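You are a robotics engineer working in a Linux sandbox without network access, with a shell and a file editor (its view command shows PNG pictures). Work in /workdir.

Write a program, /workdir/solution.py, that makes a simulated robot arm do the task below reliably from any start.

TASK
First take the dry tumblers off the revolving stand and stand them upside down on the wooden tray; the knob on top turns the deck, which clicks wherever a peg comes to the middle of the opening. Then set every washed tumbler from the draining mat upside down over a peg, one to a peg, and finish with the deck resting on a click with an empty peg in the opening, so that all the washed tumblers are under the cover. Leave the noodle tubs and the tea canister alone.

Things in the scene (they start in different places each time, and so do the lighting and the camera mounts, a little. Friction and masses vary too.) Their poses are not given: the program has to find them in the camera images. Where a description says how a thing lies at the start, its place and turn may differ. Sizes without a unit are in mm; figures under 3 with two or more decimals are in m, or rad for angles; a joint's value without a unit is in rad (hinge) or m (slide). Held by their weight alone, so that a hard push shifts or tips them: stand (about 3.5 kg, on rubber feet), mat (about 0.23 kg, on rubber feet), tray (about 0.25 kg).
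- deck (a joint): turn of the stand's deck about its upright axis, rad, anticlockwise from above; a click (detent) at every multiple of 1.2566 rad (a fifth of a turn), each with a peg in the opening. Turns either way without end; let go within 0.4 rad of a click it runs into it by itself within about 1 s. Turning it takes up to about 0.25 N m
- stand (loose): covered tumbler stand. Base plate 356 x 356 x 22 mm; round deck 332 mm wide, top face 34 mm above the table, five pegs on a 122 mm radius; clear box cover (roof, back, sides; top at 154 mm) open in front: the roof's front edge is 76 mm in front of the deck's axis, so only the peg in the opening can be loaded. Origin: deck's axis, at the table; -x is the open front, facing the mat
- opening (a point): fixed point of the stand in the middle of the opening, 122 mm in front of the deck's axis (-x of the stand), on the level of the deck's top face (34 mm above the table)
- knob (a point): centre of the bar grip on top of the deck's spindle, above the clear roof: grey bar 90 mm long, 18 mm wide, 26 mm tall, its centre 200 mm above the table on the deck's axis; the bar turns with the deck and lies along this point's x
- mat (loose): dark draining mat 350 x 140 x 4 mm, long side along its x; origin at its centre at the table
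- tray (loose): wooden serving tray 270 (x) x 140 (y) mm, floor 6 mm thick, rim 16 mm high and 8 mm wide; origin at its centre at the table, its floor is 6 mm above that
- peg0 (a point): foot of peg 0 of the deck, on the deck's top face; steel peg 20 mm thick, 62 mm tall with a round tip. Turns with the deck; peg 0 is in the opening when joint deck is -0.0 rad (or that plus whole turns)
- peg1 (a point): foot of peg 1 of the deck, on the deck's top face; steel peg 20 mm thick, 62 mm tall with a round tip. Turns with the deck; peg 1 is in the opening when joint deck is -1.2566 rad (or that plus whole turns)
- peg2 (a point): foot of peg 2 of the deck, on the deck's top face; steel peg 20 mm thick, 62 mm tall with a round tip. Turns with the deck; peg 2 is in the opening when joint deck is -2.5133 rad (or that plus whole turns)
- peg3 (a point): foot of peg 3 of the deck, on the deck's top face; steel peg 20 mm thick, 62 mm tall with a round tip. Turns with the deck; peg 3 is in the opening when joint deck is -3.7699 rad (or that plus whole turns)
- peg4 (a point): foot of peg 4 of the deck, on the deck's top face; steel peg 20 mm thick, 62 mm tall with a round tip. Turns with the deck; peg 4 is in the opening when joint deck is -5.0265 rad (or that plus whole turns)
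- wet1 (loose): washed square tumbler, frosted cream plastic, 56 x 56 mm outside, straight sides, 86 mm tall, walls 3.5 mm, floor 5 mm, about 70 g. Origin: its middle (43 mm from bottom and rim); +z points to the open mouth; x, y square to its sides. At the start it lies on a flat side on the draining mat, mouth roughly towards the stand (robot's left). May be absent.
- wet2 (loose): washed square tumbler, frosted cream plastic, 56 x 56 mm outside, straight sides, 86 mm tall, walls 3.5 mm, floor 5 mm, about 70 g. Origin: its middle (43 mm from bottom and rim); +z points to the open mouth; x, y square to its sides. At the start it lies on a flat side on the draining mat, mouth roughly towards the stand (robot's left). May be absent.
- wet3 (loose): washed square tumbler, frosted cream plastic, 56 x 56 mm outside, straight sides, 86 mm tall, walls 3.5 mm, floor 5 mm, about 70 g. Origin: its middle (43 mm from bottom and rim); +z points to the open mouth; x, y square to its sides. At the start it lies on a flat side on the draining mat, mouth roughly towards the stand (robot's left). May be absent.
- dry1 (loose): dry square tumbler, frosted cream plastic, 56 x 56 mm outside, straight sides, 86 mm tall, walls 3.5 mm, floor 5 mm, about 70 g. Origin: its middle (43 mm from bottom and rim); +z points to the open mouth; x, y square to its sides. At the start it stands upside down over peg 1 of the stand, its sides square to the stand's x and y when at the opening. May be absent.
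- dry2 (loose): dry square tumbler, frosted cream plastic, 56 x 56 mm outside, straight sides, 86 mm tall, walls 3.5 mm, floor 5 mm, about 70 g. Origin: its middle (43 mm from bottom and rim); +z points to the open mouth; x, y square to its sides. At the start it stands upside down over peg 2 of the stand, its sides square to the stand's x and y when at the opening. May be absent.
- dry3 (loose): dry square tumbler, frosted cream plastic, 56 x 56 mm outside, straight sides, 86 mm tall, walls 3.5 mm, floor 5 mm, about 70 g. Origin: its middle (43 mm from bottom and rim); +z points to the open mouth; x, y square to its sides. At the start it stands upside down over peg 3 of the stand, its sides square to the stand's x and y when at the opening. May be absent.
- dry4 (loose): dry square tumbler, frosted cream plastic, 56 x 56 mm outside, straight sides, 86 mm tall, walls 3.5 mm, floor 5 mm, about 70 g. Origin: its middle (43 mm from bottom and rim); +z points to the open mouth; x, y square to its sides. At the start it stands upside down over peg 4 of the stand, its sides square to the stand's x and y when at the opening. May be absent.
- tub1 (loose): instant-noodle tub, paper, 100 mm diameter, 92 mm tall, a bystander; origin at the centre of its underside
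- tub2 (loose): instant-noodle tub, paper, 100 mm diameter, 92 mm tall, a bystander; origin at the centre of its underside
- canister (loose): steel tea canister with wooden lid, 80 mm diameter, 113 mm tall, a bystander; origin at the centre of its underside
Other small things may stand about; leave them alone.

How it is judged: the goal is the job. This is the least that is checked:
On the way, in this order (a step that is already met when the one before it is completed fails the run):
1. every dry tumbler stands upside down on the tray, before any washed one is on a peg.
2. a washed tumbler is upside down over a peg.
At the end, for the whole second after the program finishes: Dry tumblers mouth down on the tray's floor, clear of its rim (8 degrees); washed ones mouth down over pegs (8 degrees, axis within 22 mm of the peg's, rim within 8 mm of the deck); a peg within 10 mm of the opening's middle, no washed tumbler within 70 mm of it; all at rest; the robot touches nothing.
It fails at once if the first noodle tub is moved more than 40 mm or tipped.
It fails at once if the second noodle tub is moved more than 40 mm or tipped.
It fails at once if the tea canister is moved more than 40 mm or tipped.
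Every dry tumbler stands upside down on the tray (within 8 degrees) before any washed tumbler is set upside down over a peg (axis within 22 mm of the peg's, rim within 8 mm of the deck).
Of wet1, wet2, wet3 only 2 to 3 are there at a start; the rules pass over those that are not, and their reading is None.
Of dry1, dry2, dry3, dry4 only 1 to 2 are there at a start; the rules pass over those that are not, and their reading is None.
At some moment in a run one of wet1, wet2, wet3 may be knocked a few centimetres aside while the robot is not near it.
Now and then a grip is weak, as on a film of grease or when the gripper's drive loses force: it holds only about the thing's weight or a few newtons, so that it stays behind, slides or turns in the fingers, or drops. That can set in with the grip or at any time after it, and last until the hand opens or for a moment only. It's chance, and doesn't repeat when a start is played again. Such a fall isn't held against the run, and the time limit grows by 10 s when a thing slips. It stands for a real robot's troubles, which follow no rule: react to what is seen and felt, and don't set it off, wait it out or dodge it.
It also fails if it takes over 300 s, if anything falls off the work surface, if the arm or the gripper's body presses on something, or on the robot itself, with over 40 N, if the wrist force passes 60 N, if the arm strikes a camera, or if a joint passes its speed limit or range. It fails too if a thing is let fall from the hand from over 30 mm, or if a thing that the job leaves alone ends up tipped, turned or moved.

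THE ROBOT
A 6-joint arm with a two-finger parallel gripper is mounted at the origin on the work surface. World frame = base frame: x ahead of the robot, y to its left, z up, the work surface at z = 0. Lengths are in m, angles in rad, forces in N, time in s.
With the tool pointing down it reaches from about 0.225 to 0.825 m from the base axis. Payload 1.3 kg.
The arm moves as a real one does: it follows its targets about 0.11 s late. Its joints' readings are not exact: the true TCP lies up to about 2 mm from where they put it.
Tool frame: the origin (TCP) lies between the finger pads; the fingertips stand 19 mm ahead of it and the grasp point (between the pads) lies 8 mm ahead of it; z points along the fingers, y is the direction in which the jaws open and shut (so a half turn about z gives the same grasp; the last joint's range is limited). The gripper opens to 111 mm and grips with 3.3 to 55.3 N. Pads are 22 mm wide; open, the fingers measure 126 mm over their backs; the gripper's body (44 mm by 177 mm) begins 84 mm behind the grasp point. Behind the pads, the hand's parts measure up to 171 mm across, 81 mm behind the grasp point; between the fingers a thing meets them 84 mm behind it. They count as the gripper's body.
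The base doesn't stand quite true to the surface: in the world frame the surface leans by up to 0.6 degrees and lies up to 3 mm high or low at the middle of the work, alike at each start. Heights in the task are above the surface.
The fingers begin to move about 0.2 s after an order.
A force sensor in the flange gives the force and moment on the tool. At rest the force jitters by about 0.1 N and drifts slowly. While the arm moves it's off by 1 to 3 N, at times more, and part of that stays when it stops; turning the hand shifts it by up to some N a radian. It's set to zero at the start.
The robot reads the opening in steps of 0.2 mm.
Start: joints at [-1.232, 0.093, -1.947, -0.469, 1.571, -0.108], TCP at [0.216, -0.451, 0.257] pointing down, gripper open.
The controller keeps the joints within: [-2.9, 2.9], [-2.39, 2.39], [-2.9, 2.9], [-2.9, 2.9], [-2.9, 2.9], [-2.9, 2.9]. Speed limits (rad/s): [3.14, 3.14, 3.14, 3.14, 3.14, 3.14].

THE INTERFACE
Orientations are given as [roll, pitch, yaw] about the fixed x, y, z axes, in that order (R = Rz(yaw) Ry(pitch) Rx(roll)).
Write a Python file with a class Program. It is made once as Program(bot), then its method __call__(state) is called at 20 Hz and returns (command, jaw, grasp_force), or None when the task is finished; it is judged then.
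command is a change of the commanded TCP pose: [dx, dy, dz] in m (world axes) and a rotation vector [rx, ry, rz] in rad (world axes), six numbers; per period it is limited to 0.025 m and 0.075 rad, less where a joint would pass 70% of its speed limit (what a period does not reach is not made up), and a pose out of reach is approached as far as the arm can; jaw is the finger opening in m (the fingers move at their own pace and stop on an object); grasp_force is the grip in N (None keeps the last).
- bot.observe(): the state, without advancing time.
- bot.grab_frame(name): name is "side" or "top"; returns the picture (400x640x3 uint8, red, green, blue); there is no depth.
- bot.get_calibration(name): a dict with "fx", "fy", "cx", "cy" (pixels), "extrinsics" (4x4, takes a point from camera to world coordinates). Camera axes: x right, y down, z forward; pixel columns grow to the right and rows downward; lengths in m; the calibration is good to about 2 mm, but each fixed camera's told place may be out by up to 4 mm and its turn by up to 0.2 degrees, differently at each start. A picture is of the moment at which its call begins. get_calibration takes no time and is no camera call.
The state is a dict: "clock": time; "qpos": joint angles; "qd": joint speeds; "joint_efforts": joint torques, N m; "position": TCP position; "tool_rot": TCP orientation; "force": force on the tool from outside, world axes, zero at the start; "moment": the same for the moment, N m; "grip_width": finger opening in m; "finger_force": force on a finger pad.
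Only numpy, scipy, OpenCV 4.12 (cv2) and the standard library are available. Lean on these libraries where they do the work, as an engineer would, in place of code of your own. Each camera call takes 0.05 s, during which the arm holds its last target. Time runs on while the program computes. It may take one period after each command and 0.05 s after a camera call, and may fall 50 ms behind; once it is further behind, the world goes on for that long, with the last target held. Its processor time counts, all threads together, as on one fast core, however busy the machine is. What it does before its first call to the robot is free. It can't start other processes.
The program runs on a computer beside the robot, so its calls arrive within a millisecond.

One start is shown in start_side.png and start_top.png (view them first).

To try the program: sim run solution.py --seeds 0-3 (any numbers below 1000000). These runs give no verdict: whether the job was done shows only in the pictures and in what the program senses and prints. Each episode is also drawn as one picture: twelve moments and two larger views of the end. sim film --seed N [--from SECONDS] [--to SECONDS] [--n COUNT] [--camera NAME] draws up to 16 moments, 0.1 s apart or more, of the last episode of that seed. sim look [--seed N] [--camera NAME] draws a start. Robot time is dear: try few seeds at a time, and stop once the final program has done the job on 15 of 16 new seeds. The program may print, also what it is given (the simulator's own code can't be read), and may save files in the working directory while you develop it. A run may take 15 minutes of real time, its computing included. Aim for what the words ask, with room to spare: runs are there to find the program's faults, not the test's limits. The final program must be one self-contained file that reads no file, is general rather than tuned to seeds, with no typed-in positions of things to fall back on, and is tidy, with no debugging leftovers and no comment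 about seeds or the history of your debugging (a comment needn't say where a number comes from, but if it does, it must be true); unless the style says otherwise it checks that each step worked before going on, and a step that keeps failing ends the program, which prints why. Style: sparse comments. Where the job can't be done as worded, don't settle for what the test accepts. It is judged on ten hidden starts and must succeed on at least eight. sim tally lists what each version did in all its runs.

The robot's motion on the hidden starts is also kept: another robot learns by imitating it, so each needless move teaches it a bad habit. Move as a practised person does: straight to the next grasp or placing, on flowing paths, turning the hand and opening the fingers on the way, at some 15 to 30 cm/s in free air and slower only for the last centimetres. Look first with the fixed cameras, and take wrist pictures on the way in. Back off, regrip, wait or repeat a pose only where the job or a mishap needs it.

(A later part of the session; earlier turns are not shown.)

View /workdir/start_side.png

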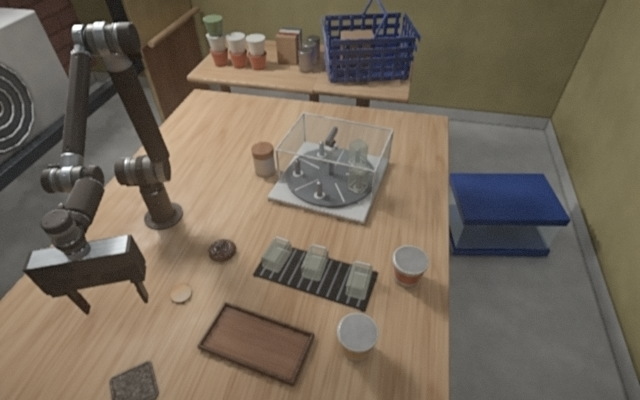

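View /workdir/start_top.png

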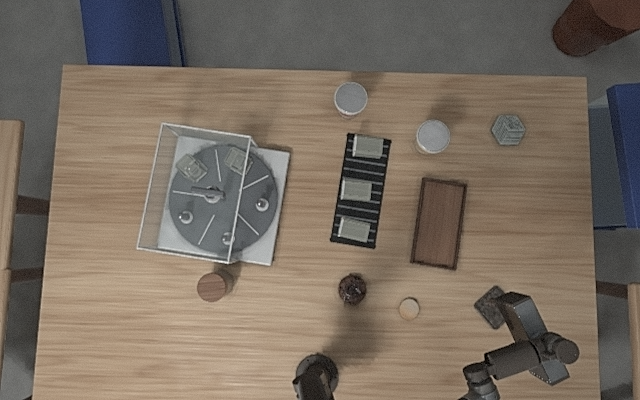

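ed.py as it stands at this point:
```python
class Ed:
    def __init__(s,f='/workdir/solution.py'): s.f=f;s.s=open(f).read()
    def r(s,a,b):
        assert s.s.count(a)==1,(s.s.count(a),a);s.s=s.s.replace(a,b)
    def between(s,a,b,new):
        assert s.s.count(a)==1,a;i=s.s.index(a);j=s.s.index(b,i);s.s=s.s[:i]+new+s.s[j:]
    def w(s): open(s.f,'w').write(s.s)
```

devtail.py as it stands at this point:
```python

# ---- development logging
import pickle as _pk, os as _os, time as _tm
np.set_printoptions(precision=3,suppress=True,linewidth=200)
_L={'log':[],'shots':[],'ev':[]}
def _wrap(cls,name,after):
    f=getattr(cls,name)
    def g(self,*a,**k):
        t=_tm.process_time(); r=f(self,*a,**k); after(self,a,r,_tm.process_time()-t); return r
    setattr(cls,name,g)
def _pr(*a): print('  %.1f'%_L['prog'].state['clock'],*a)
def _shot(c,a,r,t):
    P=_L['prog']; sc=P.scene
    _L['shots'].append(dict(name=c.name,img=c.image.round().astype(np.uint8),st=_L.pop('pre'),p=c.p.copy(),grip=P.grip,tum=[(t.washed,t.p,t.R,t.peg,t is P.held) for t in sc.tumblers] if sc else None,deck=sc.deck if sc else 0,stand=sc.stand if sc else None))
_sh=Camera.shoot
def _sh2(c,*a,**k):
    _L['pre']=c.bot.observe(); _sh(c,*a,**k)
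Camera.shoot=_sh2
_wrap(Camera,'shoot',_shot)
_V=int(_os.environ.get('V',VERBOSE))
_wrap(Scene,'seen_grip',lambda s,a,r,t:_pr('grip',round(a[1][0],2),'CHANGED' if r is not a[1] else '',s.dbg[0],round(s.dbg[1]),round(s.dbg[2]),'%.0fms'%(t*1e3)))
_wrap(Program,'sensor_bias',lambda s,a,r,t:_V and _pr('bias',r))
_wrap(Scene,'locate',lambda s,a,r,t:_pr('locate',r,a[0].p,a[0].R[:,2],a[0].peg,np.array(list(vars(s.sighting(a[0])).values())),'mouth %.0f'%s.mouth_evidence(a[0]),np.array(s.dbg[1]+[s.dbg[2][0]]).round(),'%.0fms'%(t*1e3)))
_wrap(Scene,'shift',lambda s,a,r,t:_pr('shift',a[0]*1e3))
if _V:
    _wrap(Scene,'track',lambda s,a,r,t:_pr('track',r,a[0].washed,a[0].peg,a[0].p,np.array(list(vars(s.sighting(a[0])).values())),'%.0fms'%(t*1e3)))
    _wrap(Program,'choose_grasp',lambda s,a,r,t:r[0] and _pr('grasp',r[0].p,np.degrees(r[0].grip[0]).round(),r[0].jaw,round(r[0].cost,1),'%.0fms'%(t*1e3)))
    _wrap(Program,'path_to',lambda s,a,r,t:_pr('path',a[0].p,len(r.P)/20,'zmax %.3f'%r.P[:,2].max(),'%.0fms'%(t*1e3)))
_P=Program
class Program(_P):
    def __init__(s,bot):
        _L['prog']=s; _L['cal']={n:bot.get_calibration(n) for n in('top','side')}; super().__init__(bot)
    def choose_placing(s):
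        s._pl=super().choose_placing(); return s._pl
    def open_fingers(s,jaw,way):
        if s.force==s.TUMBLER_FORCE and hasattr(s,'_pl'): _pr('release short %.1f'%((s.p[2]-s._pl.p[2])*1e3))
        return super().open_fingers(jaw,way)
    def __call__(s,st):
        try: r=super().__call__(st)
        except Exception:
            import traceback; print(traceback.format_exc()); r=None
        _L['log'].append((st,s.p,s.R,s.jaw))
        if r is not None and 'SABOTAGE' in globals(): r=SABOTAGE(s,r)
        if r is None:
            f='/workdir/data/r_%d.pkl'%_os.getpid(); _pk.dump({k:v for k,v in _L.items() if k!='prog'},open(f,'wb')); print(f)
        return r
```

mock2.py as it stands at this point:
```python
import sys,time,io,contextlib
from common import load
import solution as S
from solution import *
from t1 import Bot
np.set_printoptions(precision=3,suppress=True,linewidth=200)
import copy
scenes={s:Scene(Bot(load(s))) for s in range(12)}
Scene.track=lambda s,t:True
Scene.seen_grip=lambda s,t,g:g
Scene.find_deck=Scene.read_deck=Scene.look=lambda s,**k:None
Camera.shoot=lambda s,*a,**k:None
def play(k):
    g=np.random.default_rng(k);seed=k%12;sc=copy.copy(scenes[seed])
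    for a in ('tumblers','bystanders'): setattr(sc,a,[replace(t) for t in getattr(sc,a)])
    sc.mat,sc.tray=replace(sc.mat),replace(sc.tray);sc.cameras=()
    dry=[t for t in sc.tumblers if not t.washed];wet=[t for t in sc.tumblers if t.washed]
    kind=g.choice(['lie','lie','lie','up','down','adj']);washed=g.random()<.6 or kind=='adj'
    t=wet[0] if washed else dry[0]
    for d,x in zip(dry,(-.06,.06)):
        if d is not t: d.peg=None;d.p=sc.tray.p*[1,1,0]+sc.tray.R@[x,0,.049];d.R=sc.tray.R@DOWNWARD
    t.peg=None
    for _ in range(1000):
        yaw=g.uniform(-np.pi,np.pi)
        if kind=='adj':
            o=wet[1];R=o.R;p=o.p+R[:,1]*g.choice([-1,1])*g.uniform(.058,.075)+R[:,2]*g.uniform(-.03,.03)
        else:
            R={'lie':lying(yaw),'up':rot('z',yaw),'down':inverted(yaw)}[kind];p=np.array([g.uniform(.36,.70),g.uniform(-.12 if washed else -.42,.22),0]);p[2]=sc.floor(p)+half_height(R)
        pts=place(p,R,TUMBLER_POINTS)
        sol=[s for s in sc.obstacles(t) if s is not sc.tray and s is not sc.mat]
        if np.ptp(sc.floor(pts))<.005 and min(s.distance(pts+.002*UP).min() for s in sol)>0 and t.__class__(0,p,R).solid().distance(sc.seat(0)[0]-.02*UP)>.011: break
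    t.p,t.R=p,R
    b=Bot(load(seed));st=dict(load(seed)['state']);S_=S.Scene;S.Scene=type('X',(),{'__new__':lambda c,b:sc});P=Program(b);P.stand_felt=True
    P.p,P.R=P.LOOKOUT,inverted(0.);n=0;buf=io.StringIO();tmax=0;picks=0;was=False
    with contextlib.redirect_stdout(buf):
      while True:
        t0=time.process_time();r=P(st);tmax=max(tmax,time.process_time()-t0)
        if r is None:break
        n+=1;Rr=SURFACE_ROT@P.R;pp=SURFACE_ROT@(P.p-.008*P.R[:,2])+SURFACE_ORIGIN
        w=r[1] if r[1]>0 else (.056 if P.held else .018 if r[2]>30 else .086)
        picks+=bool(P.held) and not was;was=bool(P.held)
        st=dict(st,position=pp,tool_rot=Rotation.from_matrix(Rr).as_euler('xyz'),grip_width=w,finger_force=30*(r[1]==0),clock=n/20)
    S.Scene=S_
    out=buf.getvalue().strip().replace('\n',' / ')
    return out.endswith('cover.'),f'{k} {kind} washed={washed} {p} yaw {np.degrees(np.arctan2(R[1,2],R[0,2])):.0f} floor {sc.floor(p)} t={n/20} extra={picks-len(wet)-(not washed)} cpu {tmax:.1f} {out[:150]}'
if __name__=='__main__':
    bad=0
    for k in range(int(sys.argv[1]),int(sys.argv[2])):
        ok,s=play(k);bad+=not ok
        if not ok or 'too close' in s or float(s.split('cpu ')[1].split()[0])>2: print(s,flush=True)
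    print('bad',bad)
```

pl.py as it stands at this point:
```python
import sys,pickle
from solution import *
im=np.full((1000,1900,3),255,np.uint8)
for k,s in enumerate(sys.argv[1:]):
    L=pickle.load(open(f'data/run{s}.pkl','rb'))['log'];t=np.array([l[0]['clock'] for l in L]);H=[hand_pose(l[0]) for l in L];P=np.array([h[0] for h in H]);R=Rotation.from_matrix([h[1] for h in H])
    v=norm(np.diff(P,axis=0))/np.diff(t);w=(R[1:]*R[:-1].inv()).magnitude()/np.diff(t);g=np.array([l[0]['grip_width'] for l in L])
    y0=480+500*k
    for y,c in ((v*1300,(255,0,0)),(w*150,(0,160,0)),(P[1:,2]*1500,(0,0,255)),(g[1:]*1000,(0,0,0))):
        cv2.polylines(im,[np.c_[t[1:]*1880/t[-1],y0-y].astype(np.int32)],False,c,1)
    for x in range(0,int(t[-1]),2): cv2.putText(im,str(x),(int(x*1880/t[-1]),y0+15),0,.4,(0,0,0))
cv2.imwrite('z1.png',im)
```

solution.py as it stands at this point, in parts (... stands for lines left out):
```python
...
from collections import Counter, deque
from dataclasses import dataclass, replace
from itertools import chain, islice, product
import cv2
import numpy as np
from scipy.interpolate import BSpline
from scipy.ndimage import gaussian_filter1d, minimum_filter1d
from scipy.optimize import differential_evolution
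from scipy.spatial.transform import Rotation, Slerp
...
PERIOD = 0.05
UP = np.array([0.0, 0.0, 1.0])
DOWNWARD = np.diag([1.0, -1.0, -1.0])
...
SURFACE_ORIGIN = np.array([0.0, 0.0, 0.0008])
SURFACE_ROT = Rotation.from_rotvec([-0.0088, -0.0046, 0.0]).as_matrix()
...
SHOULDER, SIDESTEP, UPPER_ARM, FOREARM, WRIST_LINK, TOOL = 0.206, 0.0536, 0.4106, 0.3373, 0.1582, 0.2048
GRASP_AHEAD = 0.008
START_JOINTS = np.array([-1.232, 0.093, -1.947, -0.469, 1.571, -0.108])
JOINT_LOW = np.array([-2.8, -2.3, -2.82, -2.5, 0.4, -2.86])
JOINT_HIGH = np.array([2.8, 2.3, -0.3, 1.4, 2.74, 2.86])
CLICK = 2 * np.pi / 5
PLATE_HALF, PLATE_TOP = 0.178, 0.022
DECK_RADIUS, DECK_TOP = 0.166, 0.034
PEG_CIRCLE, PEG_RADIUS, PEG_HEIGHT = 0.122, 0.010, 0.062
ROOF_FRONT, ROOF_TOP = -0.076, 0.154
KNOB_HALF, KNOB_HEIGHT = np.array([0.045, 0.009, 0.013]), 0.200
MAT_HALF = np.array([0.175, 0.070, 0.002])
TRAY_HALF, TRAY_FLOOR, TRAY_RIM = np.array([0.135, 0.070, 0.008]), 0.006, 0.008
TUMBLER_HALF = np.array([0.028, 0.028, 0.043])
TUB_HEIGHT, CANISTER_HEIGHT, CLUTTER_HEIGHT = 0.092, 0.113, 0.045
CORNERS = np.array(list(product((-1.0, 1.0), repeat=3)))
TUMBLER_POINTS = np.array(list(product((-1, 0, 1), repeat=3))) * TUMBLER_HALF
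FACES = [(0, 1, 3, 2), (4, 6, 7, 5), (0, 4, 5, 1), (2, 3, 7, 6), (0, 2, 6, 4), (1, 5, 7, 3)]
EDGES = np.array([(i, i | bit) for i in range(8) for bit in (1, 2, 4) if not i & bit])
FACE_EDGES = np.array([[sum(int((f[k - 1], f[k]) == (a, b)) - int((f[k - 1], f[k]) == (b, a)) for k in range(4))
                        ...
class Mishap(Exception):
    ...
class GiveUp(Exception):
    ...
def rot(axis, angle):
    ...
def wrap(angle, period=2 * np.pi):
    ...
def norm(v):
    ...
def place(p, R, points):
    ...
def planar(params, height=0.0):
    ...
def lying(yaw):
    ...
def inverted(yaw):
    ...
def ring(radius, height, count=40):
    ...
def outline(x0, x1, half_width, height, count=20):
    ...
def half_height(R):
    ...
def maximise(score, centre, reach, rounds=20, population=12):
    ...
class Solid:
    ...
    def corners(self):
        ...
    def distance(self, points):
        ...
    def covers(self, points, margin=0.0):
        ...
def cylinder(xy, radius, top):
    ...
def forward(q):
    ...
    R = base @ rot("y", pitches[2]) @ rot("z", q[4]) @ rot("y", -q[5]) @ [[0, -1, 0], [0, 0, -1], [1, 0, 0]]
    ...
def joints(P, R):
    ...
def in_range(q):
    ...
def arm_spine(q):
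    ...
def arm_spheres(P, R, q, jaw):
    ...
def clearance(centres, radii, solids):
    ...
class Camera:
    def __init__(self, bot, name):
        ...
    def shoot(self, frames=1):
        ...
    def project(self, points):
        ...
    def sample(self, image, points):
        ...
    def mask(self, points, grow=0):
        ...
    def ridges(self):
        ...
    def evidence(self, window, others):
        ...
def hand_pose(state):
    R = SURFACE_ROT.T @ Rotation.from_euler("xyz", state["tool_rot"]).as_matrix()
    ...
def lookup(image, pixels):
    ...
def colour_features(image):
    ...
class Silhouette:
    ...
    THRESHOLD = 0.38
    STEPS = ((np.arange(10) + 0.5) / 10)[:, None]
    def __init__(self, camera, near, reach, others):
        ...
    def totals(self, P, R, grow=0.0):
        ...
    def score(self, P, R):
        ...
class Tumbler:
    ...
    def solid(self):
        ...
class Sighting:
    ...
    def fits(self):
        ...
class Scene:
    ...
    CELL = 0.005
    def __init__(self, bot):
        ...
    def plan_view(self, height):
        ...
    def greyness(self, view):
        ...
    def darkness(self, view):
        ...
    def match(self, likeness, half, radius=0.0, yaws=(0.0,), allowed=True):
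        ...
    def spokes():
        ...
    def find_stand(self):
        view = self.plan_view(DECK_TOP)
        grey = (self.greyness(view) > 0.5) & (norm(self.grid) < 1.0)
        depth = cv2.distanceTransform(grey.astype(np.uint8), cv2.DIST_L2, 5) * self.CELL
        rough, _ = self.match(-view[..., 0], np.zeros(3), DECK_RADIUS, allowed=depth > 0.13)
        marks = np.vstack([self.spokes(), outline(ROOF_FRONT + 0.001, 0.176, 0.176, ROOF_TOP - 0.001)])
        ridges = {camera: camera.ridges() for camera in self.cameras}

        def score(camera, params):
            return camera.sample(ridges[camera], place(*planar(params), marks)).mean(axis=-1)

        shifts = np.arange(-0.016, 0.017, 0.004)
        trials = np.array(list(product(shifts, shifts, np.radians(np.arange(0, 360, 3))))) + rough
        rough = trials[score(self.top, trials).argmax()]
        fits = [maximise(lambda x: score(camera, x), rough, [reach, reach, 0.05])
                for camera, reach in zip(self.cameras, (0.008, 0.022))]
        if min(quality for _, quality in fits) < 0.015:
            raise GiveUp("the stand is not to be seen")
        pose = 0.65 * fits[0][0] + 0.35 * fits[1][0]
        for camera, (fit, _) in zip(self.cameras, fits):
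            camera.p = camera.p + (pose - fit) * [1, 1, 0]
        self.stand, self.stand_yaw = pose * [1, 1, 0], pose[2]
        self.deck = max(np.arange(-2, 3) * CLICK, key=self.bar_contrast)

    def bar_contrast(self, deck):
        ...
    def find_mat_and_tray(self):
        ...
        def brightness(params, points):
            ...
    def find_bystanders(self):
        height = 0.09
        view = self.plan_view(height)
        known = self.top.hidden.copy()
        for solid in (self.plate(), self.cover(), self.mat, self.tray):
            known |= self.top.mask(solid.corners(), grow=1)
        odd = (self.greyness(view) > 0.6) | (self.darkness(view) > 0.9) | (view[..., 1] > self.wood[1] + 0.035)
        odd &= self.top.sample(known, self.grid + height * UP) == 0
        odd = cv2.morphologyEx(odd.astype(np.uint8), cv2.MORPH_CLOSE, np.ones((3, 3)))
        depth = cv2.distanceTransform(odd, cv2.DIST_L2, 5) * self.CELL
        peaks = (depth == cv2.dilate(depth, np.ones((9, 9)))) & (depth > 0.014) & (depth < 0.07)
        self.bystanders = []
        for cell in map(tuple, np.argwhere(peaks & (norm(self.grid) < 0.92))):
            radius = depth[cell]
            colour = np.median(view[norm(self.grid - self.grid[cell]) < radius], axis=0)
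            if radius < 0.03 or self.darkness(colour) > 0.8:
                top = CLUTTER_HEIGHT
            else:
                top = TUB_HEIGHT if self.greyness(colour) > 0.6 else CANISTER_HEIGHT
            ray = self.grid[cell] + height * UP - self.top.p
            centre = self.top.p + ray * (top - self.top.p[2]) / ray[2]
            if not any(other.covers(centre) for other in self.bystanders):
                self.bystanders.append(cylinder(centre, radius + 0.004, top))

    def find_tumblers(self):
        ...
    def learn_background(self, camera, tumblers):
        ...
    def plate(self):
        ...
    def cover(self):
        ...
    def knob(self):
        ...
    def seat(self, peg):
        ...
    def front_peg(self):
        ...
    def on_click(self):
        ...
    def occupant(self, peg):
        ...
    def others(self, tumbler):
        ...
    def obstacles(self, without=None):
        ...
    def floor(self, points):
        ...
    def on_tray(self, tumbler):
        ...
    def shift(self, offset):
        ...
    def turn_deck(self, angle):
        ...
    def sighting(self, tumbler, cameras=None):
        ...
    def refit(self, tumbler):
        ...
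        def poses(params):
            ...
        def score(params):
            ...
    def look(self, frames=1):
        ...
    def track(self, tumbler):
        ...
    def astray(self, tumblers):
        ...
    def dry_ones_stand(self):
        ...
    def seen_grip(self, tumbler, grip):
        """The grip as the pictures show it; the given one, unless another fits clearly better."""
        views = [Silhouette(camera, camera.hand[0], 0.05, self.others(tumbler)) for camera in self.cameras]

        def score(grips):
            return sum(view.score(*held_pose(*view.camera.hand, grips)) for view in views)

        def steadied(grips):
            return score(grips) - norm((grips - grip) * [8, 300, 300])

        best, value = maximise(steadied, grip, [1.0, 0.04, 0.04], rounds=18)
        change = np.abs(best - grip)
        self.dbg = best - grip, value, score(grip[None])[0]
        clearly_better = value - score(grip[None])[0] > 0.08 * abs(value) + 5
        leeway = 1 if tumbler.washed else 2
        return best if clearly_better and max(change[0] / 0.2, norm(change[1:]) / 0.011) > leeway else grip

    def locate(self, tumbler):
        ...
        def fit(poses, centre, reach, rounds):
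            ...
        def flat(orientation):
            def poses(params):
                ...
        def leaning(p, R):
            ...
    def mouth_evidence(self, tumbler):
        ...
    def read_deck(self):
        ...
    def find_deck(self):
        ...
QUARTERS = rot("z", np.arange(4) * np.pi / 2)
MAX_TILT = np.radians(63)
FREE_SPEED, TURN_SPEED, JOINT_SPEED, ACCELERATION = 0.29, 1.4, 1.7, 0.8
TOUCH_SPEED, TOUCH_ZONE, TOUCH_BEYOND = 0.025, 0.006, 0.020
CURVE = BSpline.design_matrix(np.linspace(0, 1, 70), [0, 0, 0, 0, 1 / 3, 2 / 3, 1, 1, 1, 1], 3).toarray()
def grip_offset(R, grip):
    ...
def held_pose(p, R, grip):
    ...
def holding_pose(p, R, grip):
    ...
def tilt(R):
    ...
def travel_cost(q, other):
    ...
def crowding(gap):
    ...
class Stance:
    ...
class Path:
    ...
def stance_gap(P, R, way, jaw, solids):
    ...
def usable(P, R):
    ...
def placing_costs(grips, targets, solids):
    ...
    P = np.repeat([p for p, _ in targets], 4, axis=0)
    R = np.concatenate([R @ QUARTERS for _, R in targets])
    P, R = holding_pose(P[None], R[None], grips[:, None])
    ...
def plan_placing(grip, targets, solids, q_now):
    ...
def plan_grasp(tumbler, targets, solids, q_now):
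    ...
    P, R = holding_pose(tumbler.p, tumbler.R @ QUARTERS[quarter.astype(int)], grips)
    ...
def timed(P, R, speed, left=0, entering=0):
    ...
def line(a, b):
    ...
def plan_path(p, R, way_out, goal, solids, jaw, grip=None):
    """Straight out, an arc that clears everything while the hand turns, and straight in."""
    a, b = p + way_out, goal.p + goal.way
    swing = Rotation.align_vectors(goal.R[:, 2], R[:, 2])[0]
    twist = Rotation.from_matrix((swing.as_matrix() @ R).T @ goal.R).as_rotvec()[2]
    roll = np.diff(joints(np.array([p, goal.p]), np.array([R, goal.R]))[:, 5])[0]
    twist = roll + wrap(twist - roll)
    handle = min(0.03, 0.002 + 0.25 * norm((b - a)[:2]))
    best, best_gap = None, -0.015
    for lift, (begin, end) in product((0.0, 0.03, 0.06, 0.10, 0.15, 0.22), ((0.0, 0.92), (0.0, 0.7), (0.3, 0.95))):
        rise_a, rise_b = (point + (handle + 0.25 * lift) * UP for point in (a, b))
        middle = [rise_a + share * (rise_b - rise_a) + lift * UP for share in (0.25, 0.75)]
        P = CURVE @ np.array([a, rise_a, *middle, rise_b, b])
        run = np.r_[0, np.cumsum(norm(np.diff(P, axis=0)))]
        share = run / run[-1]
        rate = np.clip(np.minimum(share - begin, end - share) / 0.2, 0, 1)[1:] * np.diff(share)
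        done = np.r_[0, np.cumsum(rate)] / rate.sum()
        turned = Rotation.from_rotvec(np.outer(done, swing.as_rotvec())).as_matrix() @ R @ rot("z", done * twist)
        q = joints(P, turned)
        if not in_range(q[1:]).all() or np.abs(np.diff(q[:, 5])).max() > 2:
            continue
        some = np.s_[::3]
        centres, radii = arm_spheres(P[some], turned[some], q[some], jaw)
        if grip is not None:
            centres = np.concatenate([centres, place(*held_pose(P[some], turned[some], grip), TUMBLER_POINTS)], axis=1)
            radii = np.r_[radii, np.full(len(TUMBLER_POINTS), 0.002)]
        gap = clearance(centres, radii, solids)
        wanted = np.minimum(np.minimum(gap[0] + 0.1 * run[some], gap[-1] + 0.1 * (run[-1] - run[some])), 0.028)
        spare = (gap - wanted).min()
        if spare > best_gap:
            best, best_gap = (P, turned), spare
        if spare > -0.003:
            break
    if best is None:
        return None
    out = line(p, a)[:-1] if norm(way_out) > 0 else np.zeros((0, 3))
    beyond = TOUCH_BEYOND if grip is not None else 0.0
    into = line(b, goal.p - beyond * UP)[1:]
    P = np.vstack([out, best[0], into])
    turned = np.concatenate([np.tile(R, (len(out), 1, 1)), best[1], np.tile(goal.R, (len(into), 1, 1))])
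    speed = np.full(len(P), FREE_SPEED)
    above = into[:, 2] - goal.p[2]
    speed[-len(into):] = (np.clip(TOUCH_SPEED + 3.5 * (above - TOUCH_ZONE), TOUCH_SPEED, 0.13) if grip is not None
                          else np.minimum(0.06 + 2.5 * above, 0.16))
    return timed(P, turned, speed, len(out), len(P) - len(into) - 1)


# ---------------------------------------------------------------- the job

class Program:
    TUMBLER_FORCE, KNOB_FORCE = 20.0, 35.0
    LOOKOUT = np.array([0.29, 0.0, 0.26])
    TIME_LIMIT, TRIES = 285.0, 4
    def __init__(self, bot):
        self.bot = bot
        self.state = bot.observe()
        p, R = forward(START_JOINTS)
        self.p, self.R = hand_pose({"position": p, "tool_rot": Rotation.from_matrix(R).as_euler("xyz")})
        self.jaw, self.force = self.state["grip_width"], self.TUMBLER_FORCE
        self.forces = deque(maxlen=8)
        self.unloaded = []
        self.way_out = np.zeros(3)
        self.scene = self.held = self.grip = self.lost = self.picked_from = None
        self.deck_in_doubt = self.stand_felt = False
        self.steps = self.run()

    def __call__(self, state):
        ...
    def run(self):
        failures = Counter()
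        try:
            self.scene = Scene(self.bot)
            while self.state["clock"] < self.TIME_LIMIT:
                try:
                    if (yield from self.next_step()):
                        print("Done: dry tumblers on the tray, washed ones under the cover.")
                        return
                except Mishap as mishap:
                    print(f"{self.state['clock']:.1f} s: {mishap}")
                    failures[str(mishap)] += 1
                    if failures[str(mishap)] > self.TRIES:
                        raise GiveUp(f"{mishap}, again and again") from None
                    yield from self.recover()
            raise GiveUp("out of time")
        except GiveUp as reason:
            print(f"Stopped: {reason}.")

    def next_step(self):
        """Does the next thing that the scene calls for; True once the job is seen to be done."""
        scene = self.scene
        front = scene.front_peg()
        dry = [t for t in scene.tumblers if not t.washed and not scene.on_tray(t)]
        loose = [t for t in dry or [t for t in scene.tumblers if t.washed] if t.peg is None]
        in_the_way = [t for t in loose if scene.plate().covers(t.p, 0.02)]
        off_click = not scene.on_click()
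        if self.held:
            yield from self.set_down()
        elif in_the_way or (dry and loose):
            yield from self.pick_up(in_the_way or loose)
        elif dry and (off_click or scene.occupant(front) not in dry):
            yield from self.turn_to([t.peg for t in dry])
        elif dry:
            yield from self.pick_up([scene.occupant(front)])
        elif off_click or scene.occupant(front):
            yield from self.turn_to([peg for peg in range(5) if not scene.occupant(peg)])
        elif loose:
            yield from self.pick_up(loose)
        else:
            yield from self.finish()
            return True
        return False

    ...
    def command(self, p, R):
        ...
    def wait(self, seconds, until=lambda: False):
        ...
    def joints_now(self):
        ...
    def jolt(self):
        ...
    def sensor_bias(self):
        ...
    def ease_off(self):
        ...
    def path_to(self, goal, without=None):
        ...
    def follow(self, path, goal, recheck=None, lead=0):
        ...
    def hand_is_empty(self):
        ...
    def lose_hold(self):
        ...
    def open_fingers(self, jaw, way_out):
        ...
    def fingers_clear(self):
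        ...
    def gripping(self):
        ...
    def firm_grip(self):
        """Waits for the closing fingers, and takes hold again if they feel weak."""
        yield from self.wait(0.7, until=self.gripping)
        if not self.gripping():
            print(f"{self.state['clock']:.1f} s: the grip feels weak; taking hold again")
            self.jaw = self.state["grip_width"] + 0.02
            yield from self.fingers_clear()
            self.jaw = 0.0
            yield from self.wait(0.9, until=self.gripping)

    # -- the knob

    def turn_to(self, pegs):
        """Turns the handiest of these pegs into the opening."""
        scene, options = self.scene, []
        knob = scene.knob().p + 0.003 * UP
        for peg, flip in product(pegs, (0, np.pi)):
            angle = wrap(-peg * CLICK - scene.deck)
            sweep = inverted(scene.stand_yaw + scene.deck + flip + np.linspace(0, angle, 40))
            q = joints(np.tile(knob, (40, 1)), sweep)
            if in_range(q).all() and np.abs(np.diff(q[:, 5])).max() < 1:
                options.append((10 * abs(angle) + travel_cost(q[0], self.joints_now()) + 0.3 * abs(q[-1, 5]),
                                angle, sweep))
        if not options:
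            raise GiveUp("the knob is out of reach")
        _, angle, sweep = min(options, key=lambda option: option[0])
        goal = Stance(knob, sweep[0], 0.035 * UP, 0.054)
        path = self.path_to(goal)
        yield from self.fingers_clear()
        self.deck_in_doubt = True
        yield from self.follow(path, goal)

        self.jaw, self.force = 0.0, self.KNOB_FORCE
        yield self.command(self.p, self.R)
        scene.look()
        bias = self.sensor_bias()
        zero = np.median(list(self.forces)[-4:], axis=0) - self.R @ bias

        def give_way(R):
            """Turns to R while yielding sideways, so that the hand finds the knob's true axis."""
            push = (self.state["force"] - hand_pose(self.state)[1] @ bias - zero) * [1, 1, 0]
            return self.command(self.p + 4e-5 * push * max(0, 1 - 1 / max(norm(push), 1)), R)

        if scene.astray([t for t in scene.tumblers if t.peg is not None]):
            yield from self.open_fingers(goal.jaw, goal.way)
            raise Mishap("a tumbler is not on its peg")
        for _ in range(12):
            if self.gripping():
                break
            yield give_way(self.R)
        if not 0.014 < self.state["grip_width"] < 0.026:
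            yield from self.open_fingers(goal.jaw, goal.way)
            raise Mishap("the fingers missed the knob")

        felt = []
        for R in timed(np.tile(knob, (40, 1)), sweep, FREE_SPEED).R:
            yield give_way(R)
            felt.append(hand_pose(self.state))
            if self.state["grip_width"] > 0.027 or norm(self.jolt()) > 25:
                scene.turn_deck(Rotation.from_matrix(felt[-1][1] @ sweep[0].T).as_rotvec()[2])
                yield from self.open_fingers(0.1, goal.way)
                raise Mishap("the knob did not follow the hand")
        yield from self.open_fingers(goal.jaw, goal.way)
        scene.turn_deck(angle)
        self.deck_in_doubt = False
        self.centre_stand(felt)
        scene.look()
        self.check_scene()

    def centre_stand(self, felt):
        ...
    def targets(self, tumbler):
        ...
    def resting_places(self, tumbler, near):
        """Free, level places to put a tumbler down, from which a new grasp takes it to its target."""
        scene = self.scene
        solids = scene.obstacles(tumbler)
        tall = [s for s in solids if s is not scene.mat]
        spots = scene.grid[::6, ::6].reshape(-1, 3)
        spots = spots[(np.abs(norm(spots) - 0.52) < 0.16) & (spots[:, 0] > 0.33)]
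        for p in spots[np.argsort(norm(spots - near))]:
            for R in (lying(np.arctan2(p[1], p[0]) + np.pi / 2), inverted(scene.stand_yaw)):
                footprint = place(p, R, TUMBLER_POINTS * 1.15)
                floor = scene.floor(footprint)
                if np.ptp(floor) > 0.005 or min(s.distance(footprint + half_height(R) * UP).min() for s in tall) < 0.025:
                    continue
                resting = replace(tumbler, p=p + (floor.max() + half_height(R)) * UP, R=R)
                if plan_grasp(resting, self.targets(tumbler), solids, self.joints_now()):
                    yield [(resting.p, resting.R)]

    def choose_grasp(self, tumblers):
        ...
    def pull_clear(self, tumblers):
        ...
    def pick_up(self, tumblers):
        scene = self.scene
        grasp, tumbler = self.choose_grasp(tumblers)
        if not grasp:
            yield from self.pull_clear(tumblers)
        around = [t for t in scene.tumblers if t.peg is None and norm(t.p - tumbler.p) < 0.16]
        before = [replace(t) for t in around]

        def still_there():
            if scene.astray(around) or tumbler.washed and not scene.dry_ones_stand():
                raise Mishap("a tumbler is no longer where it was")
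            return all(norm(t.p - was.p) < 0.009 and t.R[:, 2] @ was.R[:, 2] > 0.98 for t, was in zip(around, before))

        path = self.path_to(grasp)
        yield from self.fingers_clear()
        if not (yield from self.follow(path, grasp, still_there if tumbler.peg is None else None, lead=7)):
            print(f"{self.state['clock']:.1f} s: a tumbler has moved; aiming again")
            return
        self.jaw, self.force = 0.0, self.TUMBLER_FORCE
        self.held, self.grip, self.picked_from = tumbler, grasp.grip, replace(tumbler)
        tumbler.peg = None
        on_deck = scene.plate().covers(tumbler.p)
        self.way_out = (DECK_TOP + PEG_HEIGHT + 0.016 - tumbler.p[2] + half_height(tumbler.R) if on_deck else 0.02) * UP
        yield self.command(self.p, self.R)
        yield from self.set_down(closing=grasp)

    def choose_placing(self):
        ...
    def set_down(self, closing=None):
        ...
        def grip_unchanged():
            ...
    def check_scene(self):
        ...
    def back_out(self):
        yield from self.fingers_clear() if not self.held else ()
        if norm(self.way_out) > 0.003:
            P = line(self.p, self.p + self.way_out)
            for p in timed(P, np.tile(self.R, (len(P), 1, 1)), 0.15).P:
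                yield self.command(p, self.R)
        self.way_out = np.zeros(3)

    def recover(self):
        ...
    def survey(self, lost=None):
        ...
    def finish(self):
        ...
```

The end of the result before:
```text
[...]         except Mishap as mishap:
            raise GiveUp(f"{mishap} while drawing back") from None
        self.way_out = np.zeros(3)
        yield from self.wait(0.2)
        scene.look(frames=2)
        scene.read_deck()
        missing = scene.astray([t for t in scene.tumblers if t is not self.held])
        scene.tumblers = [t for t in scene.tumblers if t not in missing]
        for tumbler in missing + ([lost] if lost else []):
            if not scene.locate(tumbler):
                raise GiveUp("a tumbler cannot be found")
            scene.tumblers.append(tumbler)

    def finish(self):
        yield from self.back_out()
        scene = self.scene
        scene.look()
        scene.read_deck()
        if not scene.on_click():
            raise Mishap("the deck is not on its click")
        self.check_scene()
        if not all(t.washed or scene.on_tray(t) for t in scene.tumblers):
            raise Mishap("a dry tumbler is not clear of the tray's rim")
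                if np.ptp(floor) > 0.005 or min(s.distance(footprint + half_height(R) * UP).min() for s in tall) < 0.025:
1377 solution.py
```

```bash
cd /workdir; python3 - <<'E'
import re
from ed import Ed
e=Ed()
e.s=re.sub(r" +self\.dbg = .*\n","",e.s)
e.r("cylinder(centre, radius + 0.004, top)","cylinder(centre, radius + 0.009, top + 0.005)")
e.r("        if spare > best_gap:","        if spare > best_gap and gap.min() > min(gap[0], gap[-1], 0.006) - 0.003:")
e.r("self.deck = max(np.arange(-2, 3) * CLICK, key=self.bar_contrast)","self.deck = max(np.arange(-2, 3) * CLICK, key=lambda deck: self.bar_contrast(deck) + 0.01 * (deck == 0))")
e.r("leeway = 1 if tumbler.washed else 2\n","leeway = 1 if tumbler.washed else 2.5\n")
e.r("TIME_LIMIT, TRIES = 285.0, 4","TIME_LIMIT, TRIES = 285.0, 5")
e.r("        self.steps = self.run()","        self.setbacks = Counter()\n        self.steps = self.run()")
e.r("        failures = Counter()\n","")
e.between('''                    print(f"{self.state['clock']:.1f} s: {mishap}")''',"                    yield from self.recover()","                    self.note(str(mishap))\n")
e.r("    def next_step(self):",'''    def note(self, setback):
        print(f"{self.state['clock']:.1f} s: {setback}")
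        self.setbacks[setback] += 1
        if self.setbacks[setback] > self.TRIES:
            raise GiveUp(f"{setback}, again and again")

    def next_step(self):''')
e.r('''print(f"{self.state['clock']:.1f} s: the grip feels weak; taking hold again")''','self.note("the grip feels weak")')
e.r('''print(f"{self.state['clock']:.1f} s: a tumbler has moved; aiming again")''','self.note("a tumbler has moved since the hand set out")')
e.r("        before = [replace(t) for t in around]\n","        aimed_at = replace(tumbler)\n")
e.r('''            return all(norm(t.p - was.p) < 0.009 and t.R[:, 2] @ was.R[:, 2] > 0.98 for t, was in zip(around, before))
''','''            room = stance_gap(grasp.p[None], grasp.R[None], grasp.way, grasp.jaw, scene.others(tumbler))[0]
            return norm(tumbler.p - aimed_at.p) < 0.009 and tumbler.R[:, 2] @ aimed_at.R[:, 2] > 0.98 and room > 0
''')
e.r("        yield from self.fingers_clear() if not self.held else ()\n","        if not self.held:\n            yield from self.fingers_clear()\n")
e.r('''                if np.ptp(floor) > 0.005 or min(s.distance(footprint + half_height(R) * UP).min() for s in tall) < 0.025:
''','''                room = min(s.distance(footprint + half_height(R) * UP).min() for s in tall)
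                if np.ptp(floor) > 0.005 or room < 0.025:
''')
e.between("    def turn_to(self, pegs):","        for peg, flip in product",'''    def choose_turn(self, knob, pegs):
        """The angle to the handiest of these pegs, and the hand's orientations along that turn."""
        scene, options = self.scene, []
''')
e.r('''        _, angle, sweep = min(options, key=lambda option: option[0])
''','''        return min(options, key=lambda option: option[0])[1:]

    def turn_to(self, pegs):
        """Turns one of these pegs into the opening."""
        scene = self.scene
        knob = scene.knob().p + 0.003 * UP
        angle, sweep = self.choose_turn(knob, pegs)
''')
e.r('''        on_deck = scene.plate().covers(tumbler.p)
        self.way_out = (DECK_TOP + PEG_HEIGHT + 0.016 - tumbler.p[2] + half_height(tumbler.R) if on_deck else 0.02) * UP
''','''        over_peg = DECK_TOP + PEG_HEIGHT + 0.016 - tumbler.p[2] + half_height(tumbler.R)
        self.way_out = (max(over_peg, 0.02) if scene.plate().covers(tumbler.p) else 0.02) * UP
''')
e.w()
e=Ed('/workdir/devtail.py')
e.r(",s.dbg[0],round(s.dbg[1]),round(s.dbg[2]),",",r-a[1],");e.r("np.array(s.dbg[1]+[s.dbg[2][0]]).round(),","");e.w()
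e=Ed('/workdir/mock2.py')
e.r("kind=g.choice(['lie','lie','lie','up','down','adj']);washed=g.random()<.6 or kind=='adj'","kind='knock' if k>=1000 else g.choice(['lie','lie','lie','up','down','adj']);washed=g.random()<.6 or kind in('adj','knock');g.shuffle(wet)")
e.r("        if kind=='adj':","        if kind=='knock':\n            R=rot('z',g.uniform(-.4,.4))@t.R;p=t.p+g.uniform(.04,.1)*np.array([np.cos(yaw),np.sin(yaw),0]);p[2]=sc.floor(p)+.028\n        elif kind=='adj':")
e.r("if not ok or 'too close' in s or","if not ok or (k>=1000 and ('too close' in s or 'extra=0' not in s)) or")
e.w()
E
for i in 0 1 2 3; do OMP_NUM_THREADS=1 timeout 1500 python3 mock2.py $((1000+i*60)) $((1000+i*60+60)) > m$i.txt 2>&1 & done; wait; cat m?.txt | cut -c1-170 | grep -v "Done\|too close"; cat m?.txt | grep -c "too close";  cat m?.txt | grep -c "extra=1"
python3 - <<'E'
import pickle
from solution import *
for s in (0,1,3,11,12,4):
    L=pickle.load(open(f'data/run{s}.pkl','rb'))['log'];F=np.array([l[0]['force'] for l in L]);P=np.array([l[1] for l in L]);a=[];b=[]
    for i in range(8,len(L)-8):
        j=F[i]-np.median(F[i-7:i-2],axis=0);v=np.diff(P[i-3:i+5],axis=0)
        if np.all(norm(v[:,:2])<1e-6) and np.all(v[:,2]<-1e-3) and L[i][3]==0: a.append(j[2])
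        if np.all(norm(np.diff(P[i-8:i+3],axis=0))>2e-3): b.append(norm(j))
    print(s,np.sort(a)[-3:].round(1),np.sort(b)[-3:].round(1))
E
```

```text
bad 0
bad 0
bad 0
1204 knock washed=True [ 0.784 -0.151  0.028] yaw 92 floor 0.0 t=13.95 extra=0 cpu 0.0 Stopped: there is no free way for the arm.
bad 1
9
26
0 [0.6 0.7 0.9] [4.5 4.5 5.2]
1 [0.7 1.  1.4] [5.3 5.8 6.1]
3 [0.9 1.2 1.6] [3.7 4.5 5. ]
11 [0.6 0.6 0.7] [3.4 3.5 4.2]
12 [1.1 1.2 2.1] [3.4 3.7 5.8]
4 [1.  1.  1.2] [4.7 5.5 5.7]
```

```bash
cd /workdir; grep -h "extra=1\|too close" m?.txt | cut -c1-100 | head -40; python3 - <<'E'
import mock2,solution as S,numpy as np
pp=S.plan_path
def f(p,R,w,goal,solids,jaw,grip=None):
    r=pp(p,R,w,goal,solids,jaw,grip)
    if r is None:
        import sys
        print(p,goal.p,goal.way,goal.R[:,2],grip,jaw,goal.jaw,S.joints(np.array([p,goal.p,goal.p+goal.way,goal.p+goal.way+.03*S.UP]),np.array([R,goal.R,goal.R,goal.R])),file=sys.stderr)
    return r
S.plan_path=f
mock2.play(1204)
E
```

```text
1005 knock washed=True [ 0.457 -0.12   0.028] yaw 114 floor 0.0 t=38.15 extra=1 cpu 0.0 Done: dry tu
1019 knock washed=True [ 0.619 -0.065  0.032] yaw 108 floor 0.004 t=27.8 extra=1 cpu 0.8 Done: dry t
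1024 knock washed=True [ 0.743 -0.202  0.028] yaw 96 floor 0.0 t=28.7 extra=1 cpu 0.1 Done: dry tumb
1029 knock washed=True [ 0.408 -0.096  0.032] yaw 102 floor 0.004 t=37.65 extra=1 cpu 0.0 Done: dry 
1040 knock washed=True [ 0.692 -0.003  0.032] yaw 94 floor 0.004 t=26.2 extra=0 cpu 0.7 13.8 s: a tu
1041 knock washed=True [0.504 0.043 0.028] yaw 108 floor 0.0 t=37.5 extra=1 cpu 0.0 Done: dry tumble
1048 knock washed=True [ 0.656 -0.17   0.032] yaw 56 floor 0.004 t=28.9 extra=1 cpu 0.0 Done: dry tu
1053 knock washed=True [ 0.525 -0.056  0.032] yaw 124 floor 0.004 t=37.45 extra=1 cpu 0.0 Done: dry 
1060 knock washed=True [ 0.641 -0.121  0.032] yaw 75 floor 0.004 t=27.0 extra=0 cpu 1.7 2.8 s: a tum
1061 knock washed=True [ 0.712 -0.207  0.032] yaw 69 floor 0.004 t=39.95 extra=1 cpu 0.0 Done: dry t
1065 knock washed=True [0.449 0.011 0.032] yaw 107 floor 0.004 t=37.45 extra=1 cpu 0.0 Done: dry tum
1077 knock washed=True [ 0.424 -0.13   0.028] yaw 118 floor 0.0 t=38.1 extra=1 cpu 0.0 Done: dry tum
1089 knock washed=True [ 0.439 -0.096  0.032] yaw 111 floor 0.004 t=37.5 extra=1 cpu 0.0 Done: dry t
1095 knock washed=True [ 0.637 -0.009  0.032] yaw 96 floor 0.004 t=36.75 extra=0 cpu 1.5 13.6 s: a t
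1099 knock washed=True [ 0.49  -0.067  0.032] yaw 96 floor 0.004 t=39.25 extra=0 cpu 1.5 14.5 s: a t
1101 knock washed=True [0.408 0.031 0.028] yaw 126 floor 0.0 t=37.55 extra=1 cpu 0.0 Done: dry tumbl
1108 knock washed=True [ 0.659 -0.192  0.032] yaw 95 floor 0.004 t=28.3 extra=1 cpu 0.1 Done: dry tu
1113 knock washed=True [0.381 0.008 0.028] yaw 116 floor 0.0 t=37.35 extra=1 cpu 0.0 Done: dry tumbl
1121 knock washed=True [ 0.508 -0.11   0.032] yaw 66 floor 0.004 t=37.7 extra=0 cpu 1.6 14.3 s: a tu
1125 knock washed=True [0.4   0.    0.032] yaw 89 floor 0.004 t=37.95 extra=1 cpu 0.0 Done: dry tumb
1131 knock washed=True [ 0.641 -0.018  0.032] yaw 106 floor 0.004 t=36.95 extra=0 cpu 1.5 13.7 s: a 
1137 knock washed=True [0.474 0.002 0.032] yaw 111 floor 0.004 t=37.75 extra=1 cpu 0.0 Done: dry tum
1149 knock washed=True [0.409 0.021 0.032] yaw 123 floor 0.004 t=37.5 extra=1 cpu 0.0 Done: dry tumb
1161 knock washed=True [0.533 0.051 0.028] yaw 102 floor 0.0 t=37.9 extra=1 cpu 0.0 Done: dry tumble
1174 knock washed=True [ 0.679 -0.045  0.032] yaw 114 floor 0.004 t=25.9 extra=0 cpu 0.7 13.6 s: a t
1185 knock washed=True [ 0.495 -0.011  0.032] yaw 112 floor 0.004 t=41.15 extra=1 cpu 1.4 18.4 s: a 
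1188 knock washed=True [0.715 0.006 0.032] yaw 112 floor 0.004 t=40.45 extra=1 cpu 0.1 Done: dry tum
1192 knock washed=True [ 0.681 -0.198  0.032] yaw 85 floor 0.004 t=28.3 extra=1 cpu 0.1 Done: dry tu
1208 knock washed=True [ 0.322 -0.025  0.028] yaw 110 floor 0.0 t=27.75 extra=1 cpu 0.1 Done: dry tu
1213 knock washed=True [ 0.656 -0.201  0.028] yaw 77 floor 0.0 t=27.9 extra=1 cpu 0.0 Done: dry tumb
1217 knock washed=True [ 0.534 -0.064  0.032] yaw 72 floor 0.004 t=38.95 extra=1 cpu 0.8 Done: dry t
1233 knock washed=True [0.731 0.001 0.032] yaw 110 floor 0.004 t=37.8 extra=1 cpu 0.0 Done: dry tumb
1236 knock washed=True [ 0.688 -0.127  0.028] yaw 76 floor 0.0 t=40.55 extra=1 cpu 0.0 Done: dry tum
1239 knock washed=True [ 0.643 -0.01   0.032] yaw 87 floor 0.004 t=36.75 extra=0 cpu 1.4 13.6 s: a t
[ 0.784 -0.155  0.028] [0.553 0.119 0.081] [0.    0.    0.076] [ 0.291  0.816 -0.5  ] [-1.047 -0.003  0.002] 0.056 0.076 [[-0.385  1.11  -0.889 -0.196  2.044  1.092]
 [-0.219  0.809 -2.214 -1.663  2.605 -1.328]
 [-0.219  0.582 -2.224 -1.445  2.605 -1.328]
 [-0.219  0.497 -2.213 -1.35   2.605 -1.328]]
```

```bash
cd /workdir; python3 - <<'E'
import mock2,solution as S,numpy as np,sys
from solution import *
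pg=S.plan_grasp
def f(t,targets,solids,q):
    r=pg(t,targets,solids,q)
    if r is None and abs(targets[0][0][2]-.077)<1e-3:
        print('none',t.p,file=sys.stderr)
        for a in (-45,45,-30,30,-60,60):
          for k in range(4):
            g=np.array([np.radians(a),0,0]);P,R=holding_pose(t.p,t.R@QUARTERS[k],g)
            if tilt(R)<1.1 and abs(R[2,1])<.1:
                cs,rs=arm_spheres(P[None],R[None],joints(P[None],R[None]),.088)
                print(a,joints(P[None],R[None]),joints(P[None]+.07*UP,R[None])[0,3],stance_gap(P[None],R[None],.05*UP,.088,solids),[round(float((s.distance(cs)-rs).min()),3) for s in solids],file=sys.stderr)
    return r
S.plan_grasp=f
mock2.play(1005);mock2.play(1161)
E
```

```text
none [0.684 0.019 0.032]
-45 [[-0.232  0.939 -1.218 -0.06   2.184  0.78 ]] 0.08017255650802269 [-0.021] [0.071, 0.172, 0.3, 0.279, 0.18, 0.137, 0.013, 0.265, 0.158, 0.293, -0.021, 0.427, 0.042, 0.141, 0.288]
45 [[-0.232  0.939 -1.218 -0.06   2.184 -2.361]] 0.08017255650802269 [-0.021] [0.071, 0.172, 0.3, 0.279, 0.18, 0.137, 0.013, 0.265, 0.158, 0.293, -0.021, 0.427, 0.042, 0.141, 0.288]
-30 [[-0.268  1.06  -0.983  0.34   2.327  0.576]] 0.47352705543742746 [-0.024] [0.071, 0.172, 0.299, 0.279, 0.18, 0.137, 0.013, 0.246, 0.102, 0.296, -0.024, 0.428, 0.041, 0.139, 0.29]
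30 [[-0.268  1.06  -0.983  0.34   2.327 -2.566]] 0.47352705543742746 [-0.024] [0.071, 0.172, 0.299, 0.279, 0.18, 0.137, 0.013, 0.246, 0.102, 0.296, -0.024, 0.428, 0.041, 0.139, 0.29]
-60 [[-0.182  0.862 -1.38  -0.369  2.005  0.933]] -0.22274280388303636 [-0.01] [0.071, 0.172, 0.278, 0.279, 0.18, 0.137, 0.013, 0.287, 0.213, 0.282, -0.01, 0.415, 0.041, 0.146, 0.298]
60 [[-0.182  0.862 -1.38  -0.369  2.005 -2.209]] -0.2227428038830368 [-0.01] [0.071, 0.172, 0.278, 0.279, 0.18, 0.137, 0.013, 0.287, 0.213, 0.282, -0.01, 0.415, 0.041, 0.146, 0.298]
none [0.684 0.019 0.032]
-45 [[-0.232  0.939 -1.218 -0.06   2.184  0.78 ]] 0.08017255650802335 [-0.021] [0.071, 0.172, 0.324, 0.279, 0.18, 0.137, 0.013, 0.265, 0.158, 0.293, -0.021, 0.427, 0.289, 0.141, 0.288]
45 [[-0.232  0.939 -1.218 -0.06   2.184 -2.361]] 0.08017255650802335 [-0.021] [0.071, 0.172, 0.324, 0.279, 0.18, 0.137, 0.013, 0.265, 0.158, 0.293, -0.021, 0.427, 0.289, 0.141, 0.288]
-30 [[-0.268  1.06  -0.983  0.34   2.327  0.576]] 0.4735270554374278 [-0.024] [0.071, 0.172, 0.323, 0.279, 0.18, 0.137, 0.013, 0.246, 0.102, 0.296, -0.024, 0.428, 0.289, 0.139, 0.29]
30 [[-0.268  1.06  -0.983  0.34   2.327 -2.566]] 0.4735270554374278 [-0.024] [0.071, 0.172, 0.323, 0.279, 0.18, 0.137, 0.013, 0.246, 0.102, 0.296, -0.024, 0.428, 0.289, 0.139, 0.29]
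-60 [[-0.182  0.862 -1.38  -0.369  2.005  0.933]] -0.22274280388303636 [-0.01] [0.071, 0.172, 0.307, 0.279, 0.18, 0.137, 0.013, 0.287, 0.213, 0.282, -0.01, 0.415, 0.289, 0.146, 0.298]
60 [[-0.182  0.862 -1.38  -0.369  2.005 -2.209]] -0.22274280388303636 [-0.01] [0.071, 0.172, 0.307, 0.279, 0.18, 0.137, 0.013, 0.287, 0.213, 0.282, -0.01, 0.415, 0.289, 0.146, 0.298]
none [0.684 0.019 0.032]
-45 [[-0.232  0.939 -1.218 -0.06   2.184  0.78 ]] 0.08017255650802335 [-0.021] [0.071, 0.172, 0.3, 0.279, 0.18, 0.137, 0.013, 0.265, 0.158, 0.293, -0.021, 0.427, 0.387, 0.289, 0.288]
45 [[-0.232  0.939 -1.218 -0.06   2.184 -2.361]] 0.08017255650802335 [-0.021] [0.071, 0.172, 0.3, 0.279, 0.18, 0.137, 0.013, 0.265, 0.158, 0.293, -0.021, 0.427, 0.387, 0.289, 0.288]
-30 [[-0.268  1.06  -0.983  0.34   2.327  0.576]] 0.4735270554374279 [-0.024] [0.071, 0.172, 0.299, 0.279, 0.18, 0.137, 0.013, 0.246, 0.102, 0.296, -0.024, 0.428, 0.387, 0.289, 0.29]
30 [[-0.268  1.06  -0.983  0.34   2.327 -2.566]] 0.4735270554374279 [-0.024] [0.071, 0.172, 0.299, 0.279, 0.18, 0.137, 0.013, 0.246, 0.102, 0.296, -0.024, 0.428, 0.387, 0.289, 0.29]
-60 [[-0.182  0.862 -1.38  -0.369  2.005  0.933]] -0.22274280388303613 [-0.01] [0.071, 0.172, 0.28, 0.279, 0.18, 0.137, 0.013, 0.287, 0.213, 0.282, -0.01, 0.415, 0.387, 0.289, 0.298]
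60 [[-0.182  0.862 -1.38  -0.369  2.005 -2.209]] -0.22274280388303636 [-0.01] [0.071, 0.172, 0.28, 0.279, 0.18, 0.137, 0.013, 0.287, 0.213, 0.282, -0.01, 0.415, 0.387, 0.289, 0.298]
none [0.684 0.019 0.032]
-45 [[-0.232  0.939 -1.218 -0.06   2.184  0.78 ]] 0.08017255650802269 [-0.021] [0.071, 0.172, 0.3, 0.279, 0.18, 0.137, 0.013, 0.265, 0.158, 0.293, -0.021, 0.427, 0.062, 0.145, 0.288]
45 [[-0.232  0.939 -1.218 -0.06   2.184 -2.361]] 0.08017255650802269 [-0.021] [0.071, 0.172, 0.3, 0.279, 0.18, 0.137, 0.013, 0.265, 0.158, 0.293, -0.021, 0.427, 0.062, 0.145, 0.288]
-30 [[-0.268  1.06  -0.983  0.34   2.327  0.576]] 0.47352705543742746 [-0.024] [0.071, 0.172, 0.299, 0.279, 0.18, 0.137, 0.013, 0.246, 0.102, 0.296, -0.024, 0.428, 0.062, 0.148, 0.29]
30 [[-0.268  1.06  -0.983  0.34   2.327 -2.566]] 0.47352705543742746 [-0.024] [0.071, 0.172, 0.299, 0.279, 0.18, 0.137, 0.013, 0.246, 0.102, 0.296, -0.024, 0.428, 0.062, 0.148, 0.29]
-60 [[-0.182  0.862 -1.38  -0.369  2.005  0.933]] -0.22274280388303636 [-0.01] [0.071, 0.172, 0.278, 0.279, 0.18, 0.137, 0.013, 0.287, 0.213, 0.282, -0.01, 0.415, 0.062, 0.143, 0.298]
60 [[-0.182  0.862 -1.38  -0.369  2.005 -2.209]] -0.2227428038830368 [-0.01] [0.071, 0.172, 0.278, 0.279, 0.18, 0.137, 0.013, 0.287, 0.213, 0.282, -0.01, 0.415, 0.062, 0.143, 0.298]
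none [0.684 0.019 0.032]
-45 [[-0.232  0.939 -1.218 -0.06   2.184  0.78 ]] 0.08017255650802335 [-0.021] [0.071, 0.172, 0.324, 0.279, 0.18, 0.137, 0.013, 0.265, 0.158, 0.293, -0.021, 0.427, 0.062, 0.289, 0.288]
45 [[-0.232  0.939 -1.218 -0.06   2.184 -2.361]] 0.08017255650802335 [-0.021] [0.071, 0.172, 0.324, 0.279, 0.18, 0.137, 0.013, 0.265, 0.158, 0.293, -0.021, 0.427, 0.062, 0.289, 0.288]
-30 [[-0.268  1.06  -0.983  0.34   2.327  0.576]] 0.4735270554374278 [-0.024] [0.071, 0.172, 0.323, 0.279, 0.18, 0.137, 0.013, 0.246, 0.102, 0.296, -0.024, 0.428, 0.062, 0.289, 0.29]
30 [[-0.268  1.06  -0.983  0.34   2.327 -2.566]] 0.4735270554374278 [-0.024] [0.071, 0.172, 0.323, 0.279, 0.18, 0.137, 0.013, 0.246, 0.102, 0.296, -0.024, 0.428, 0.062, 0.289, 0.29]
-60 [[-0.182  0.862 -1.38  -0.369  2.005  0.933]] -0.22274280388303636 [-0.01] [0.071, 0.172, 0.307, 0.279, 0.18, 0.137, 0.013, 0.287, 0.213, 0.282, -0.01, 0.415, 0.062, 0.289, 0.298]
60 [[-0.182  0.862 -1.38  -0.369  2.005 -2.209]] -0.22274280388303636 [-0.01] [0.071, 0.172, 0.307, 0.279, 0.18, 0.137, 0.013, 0.287, 0.213, 0.282, -0.01, 0.415, 0.062, 0.289, 0.298]
none [0.684 0.019 0.032]
-45 [[-0.232  0.939 -1.218 -0.06   2.184  0.78 ]] 0.08017255650802335 [-0.021] [0.071, 0.172, 0.3, 0.279, 0.18, 0.137, 0.013, 0.265, 0.158, 0.293, -0.021, 0.427, 0.289, 0.387, 0.288]
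45 [[-0.232  0.939 -1.218 -0.06   2.184 -2.361]] 0.08017255650802335 [-0.021] [0.071, 0.172, 0.3, 0.279, 0.18, 0.137, 0.013, 0.265, 0.158, 0.293, -0.021, 0.427, 0.289, 0.387, 0.288]
-30 [[-0.268  1.06  -0.983  0.34   2.327  0.576]] 0.4735270554374279 [-0.024] [0.071, 0.172, 0.299, 0.279, 0.18, 0.137, 0.013, 0.246, 0.102, 0.296, -0.024, 0.428, 0.289, 0.387, 0.29]
30 [[-0.268  1.06  -0.983  0.34   2.327 -2.566]] 0.4735270554374279 [-0.024] [0.071, 0.172, 0.299, 0.279, 0.18, 0.137, 0.013, 0.246, 0.102, 0.296, -0.024, 0.428, 0.289, 0.387, 0.29]
-60 [[-0.182  0.862 -1.38  -0.369  2.005  0.933]] -0.22274280388303613 [-0.01] [0.071, 0.172, 0.28, 0.279, 0.18, 0.137, 0.013, 0.287, 0.213, 0.282, -0.01, 0.415, 0.289, 0.387, 0.298]
60 [[-0.182  0.862 -1.38  -0.369  2.005 -2.209]] -0.22274280388303636 [-0.01] [0.071, 0.172, 0.28, 0.279, 0.18, 0.137, 0.013, 0.287, 0.213, 0.282, -0.01, 0.415, 0.289, 0.387, 0.298]
```

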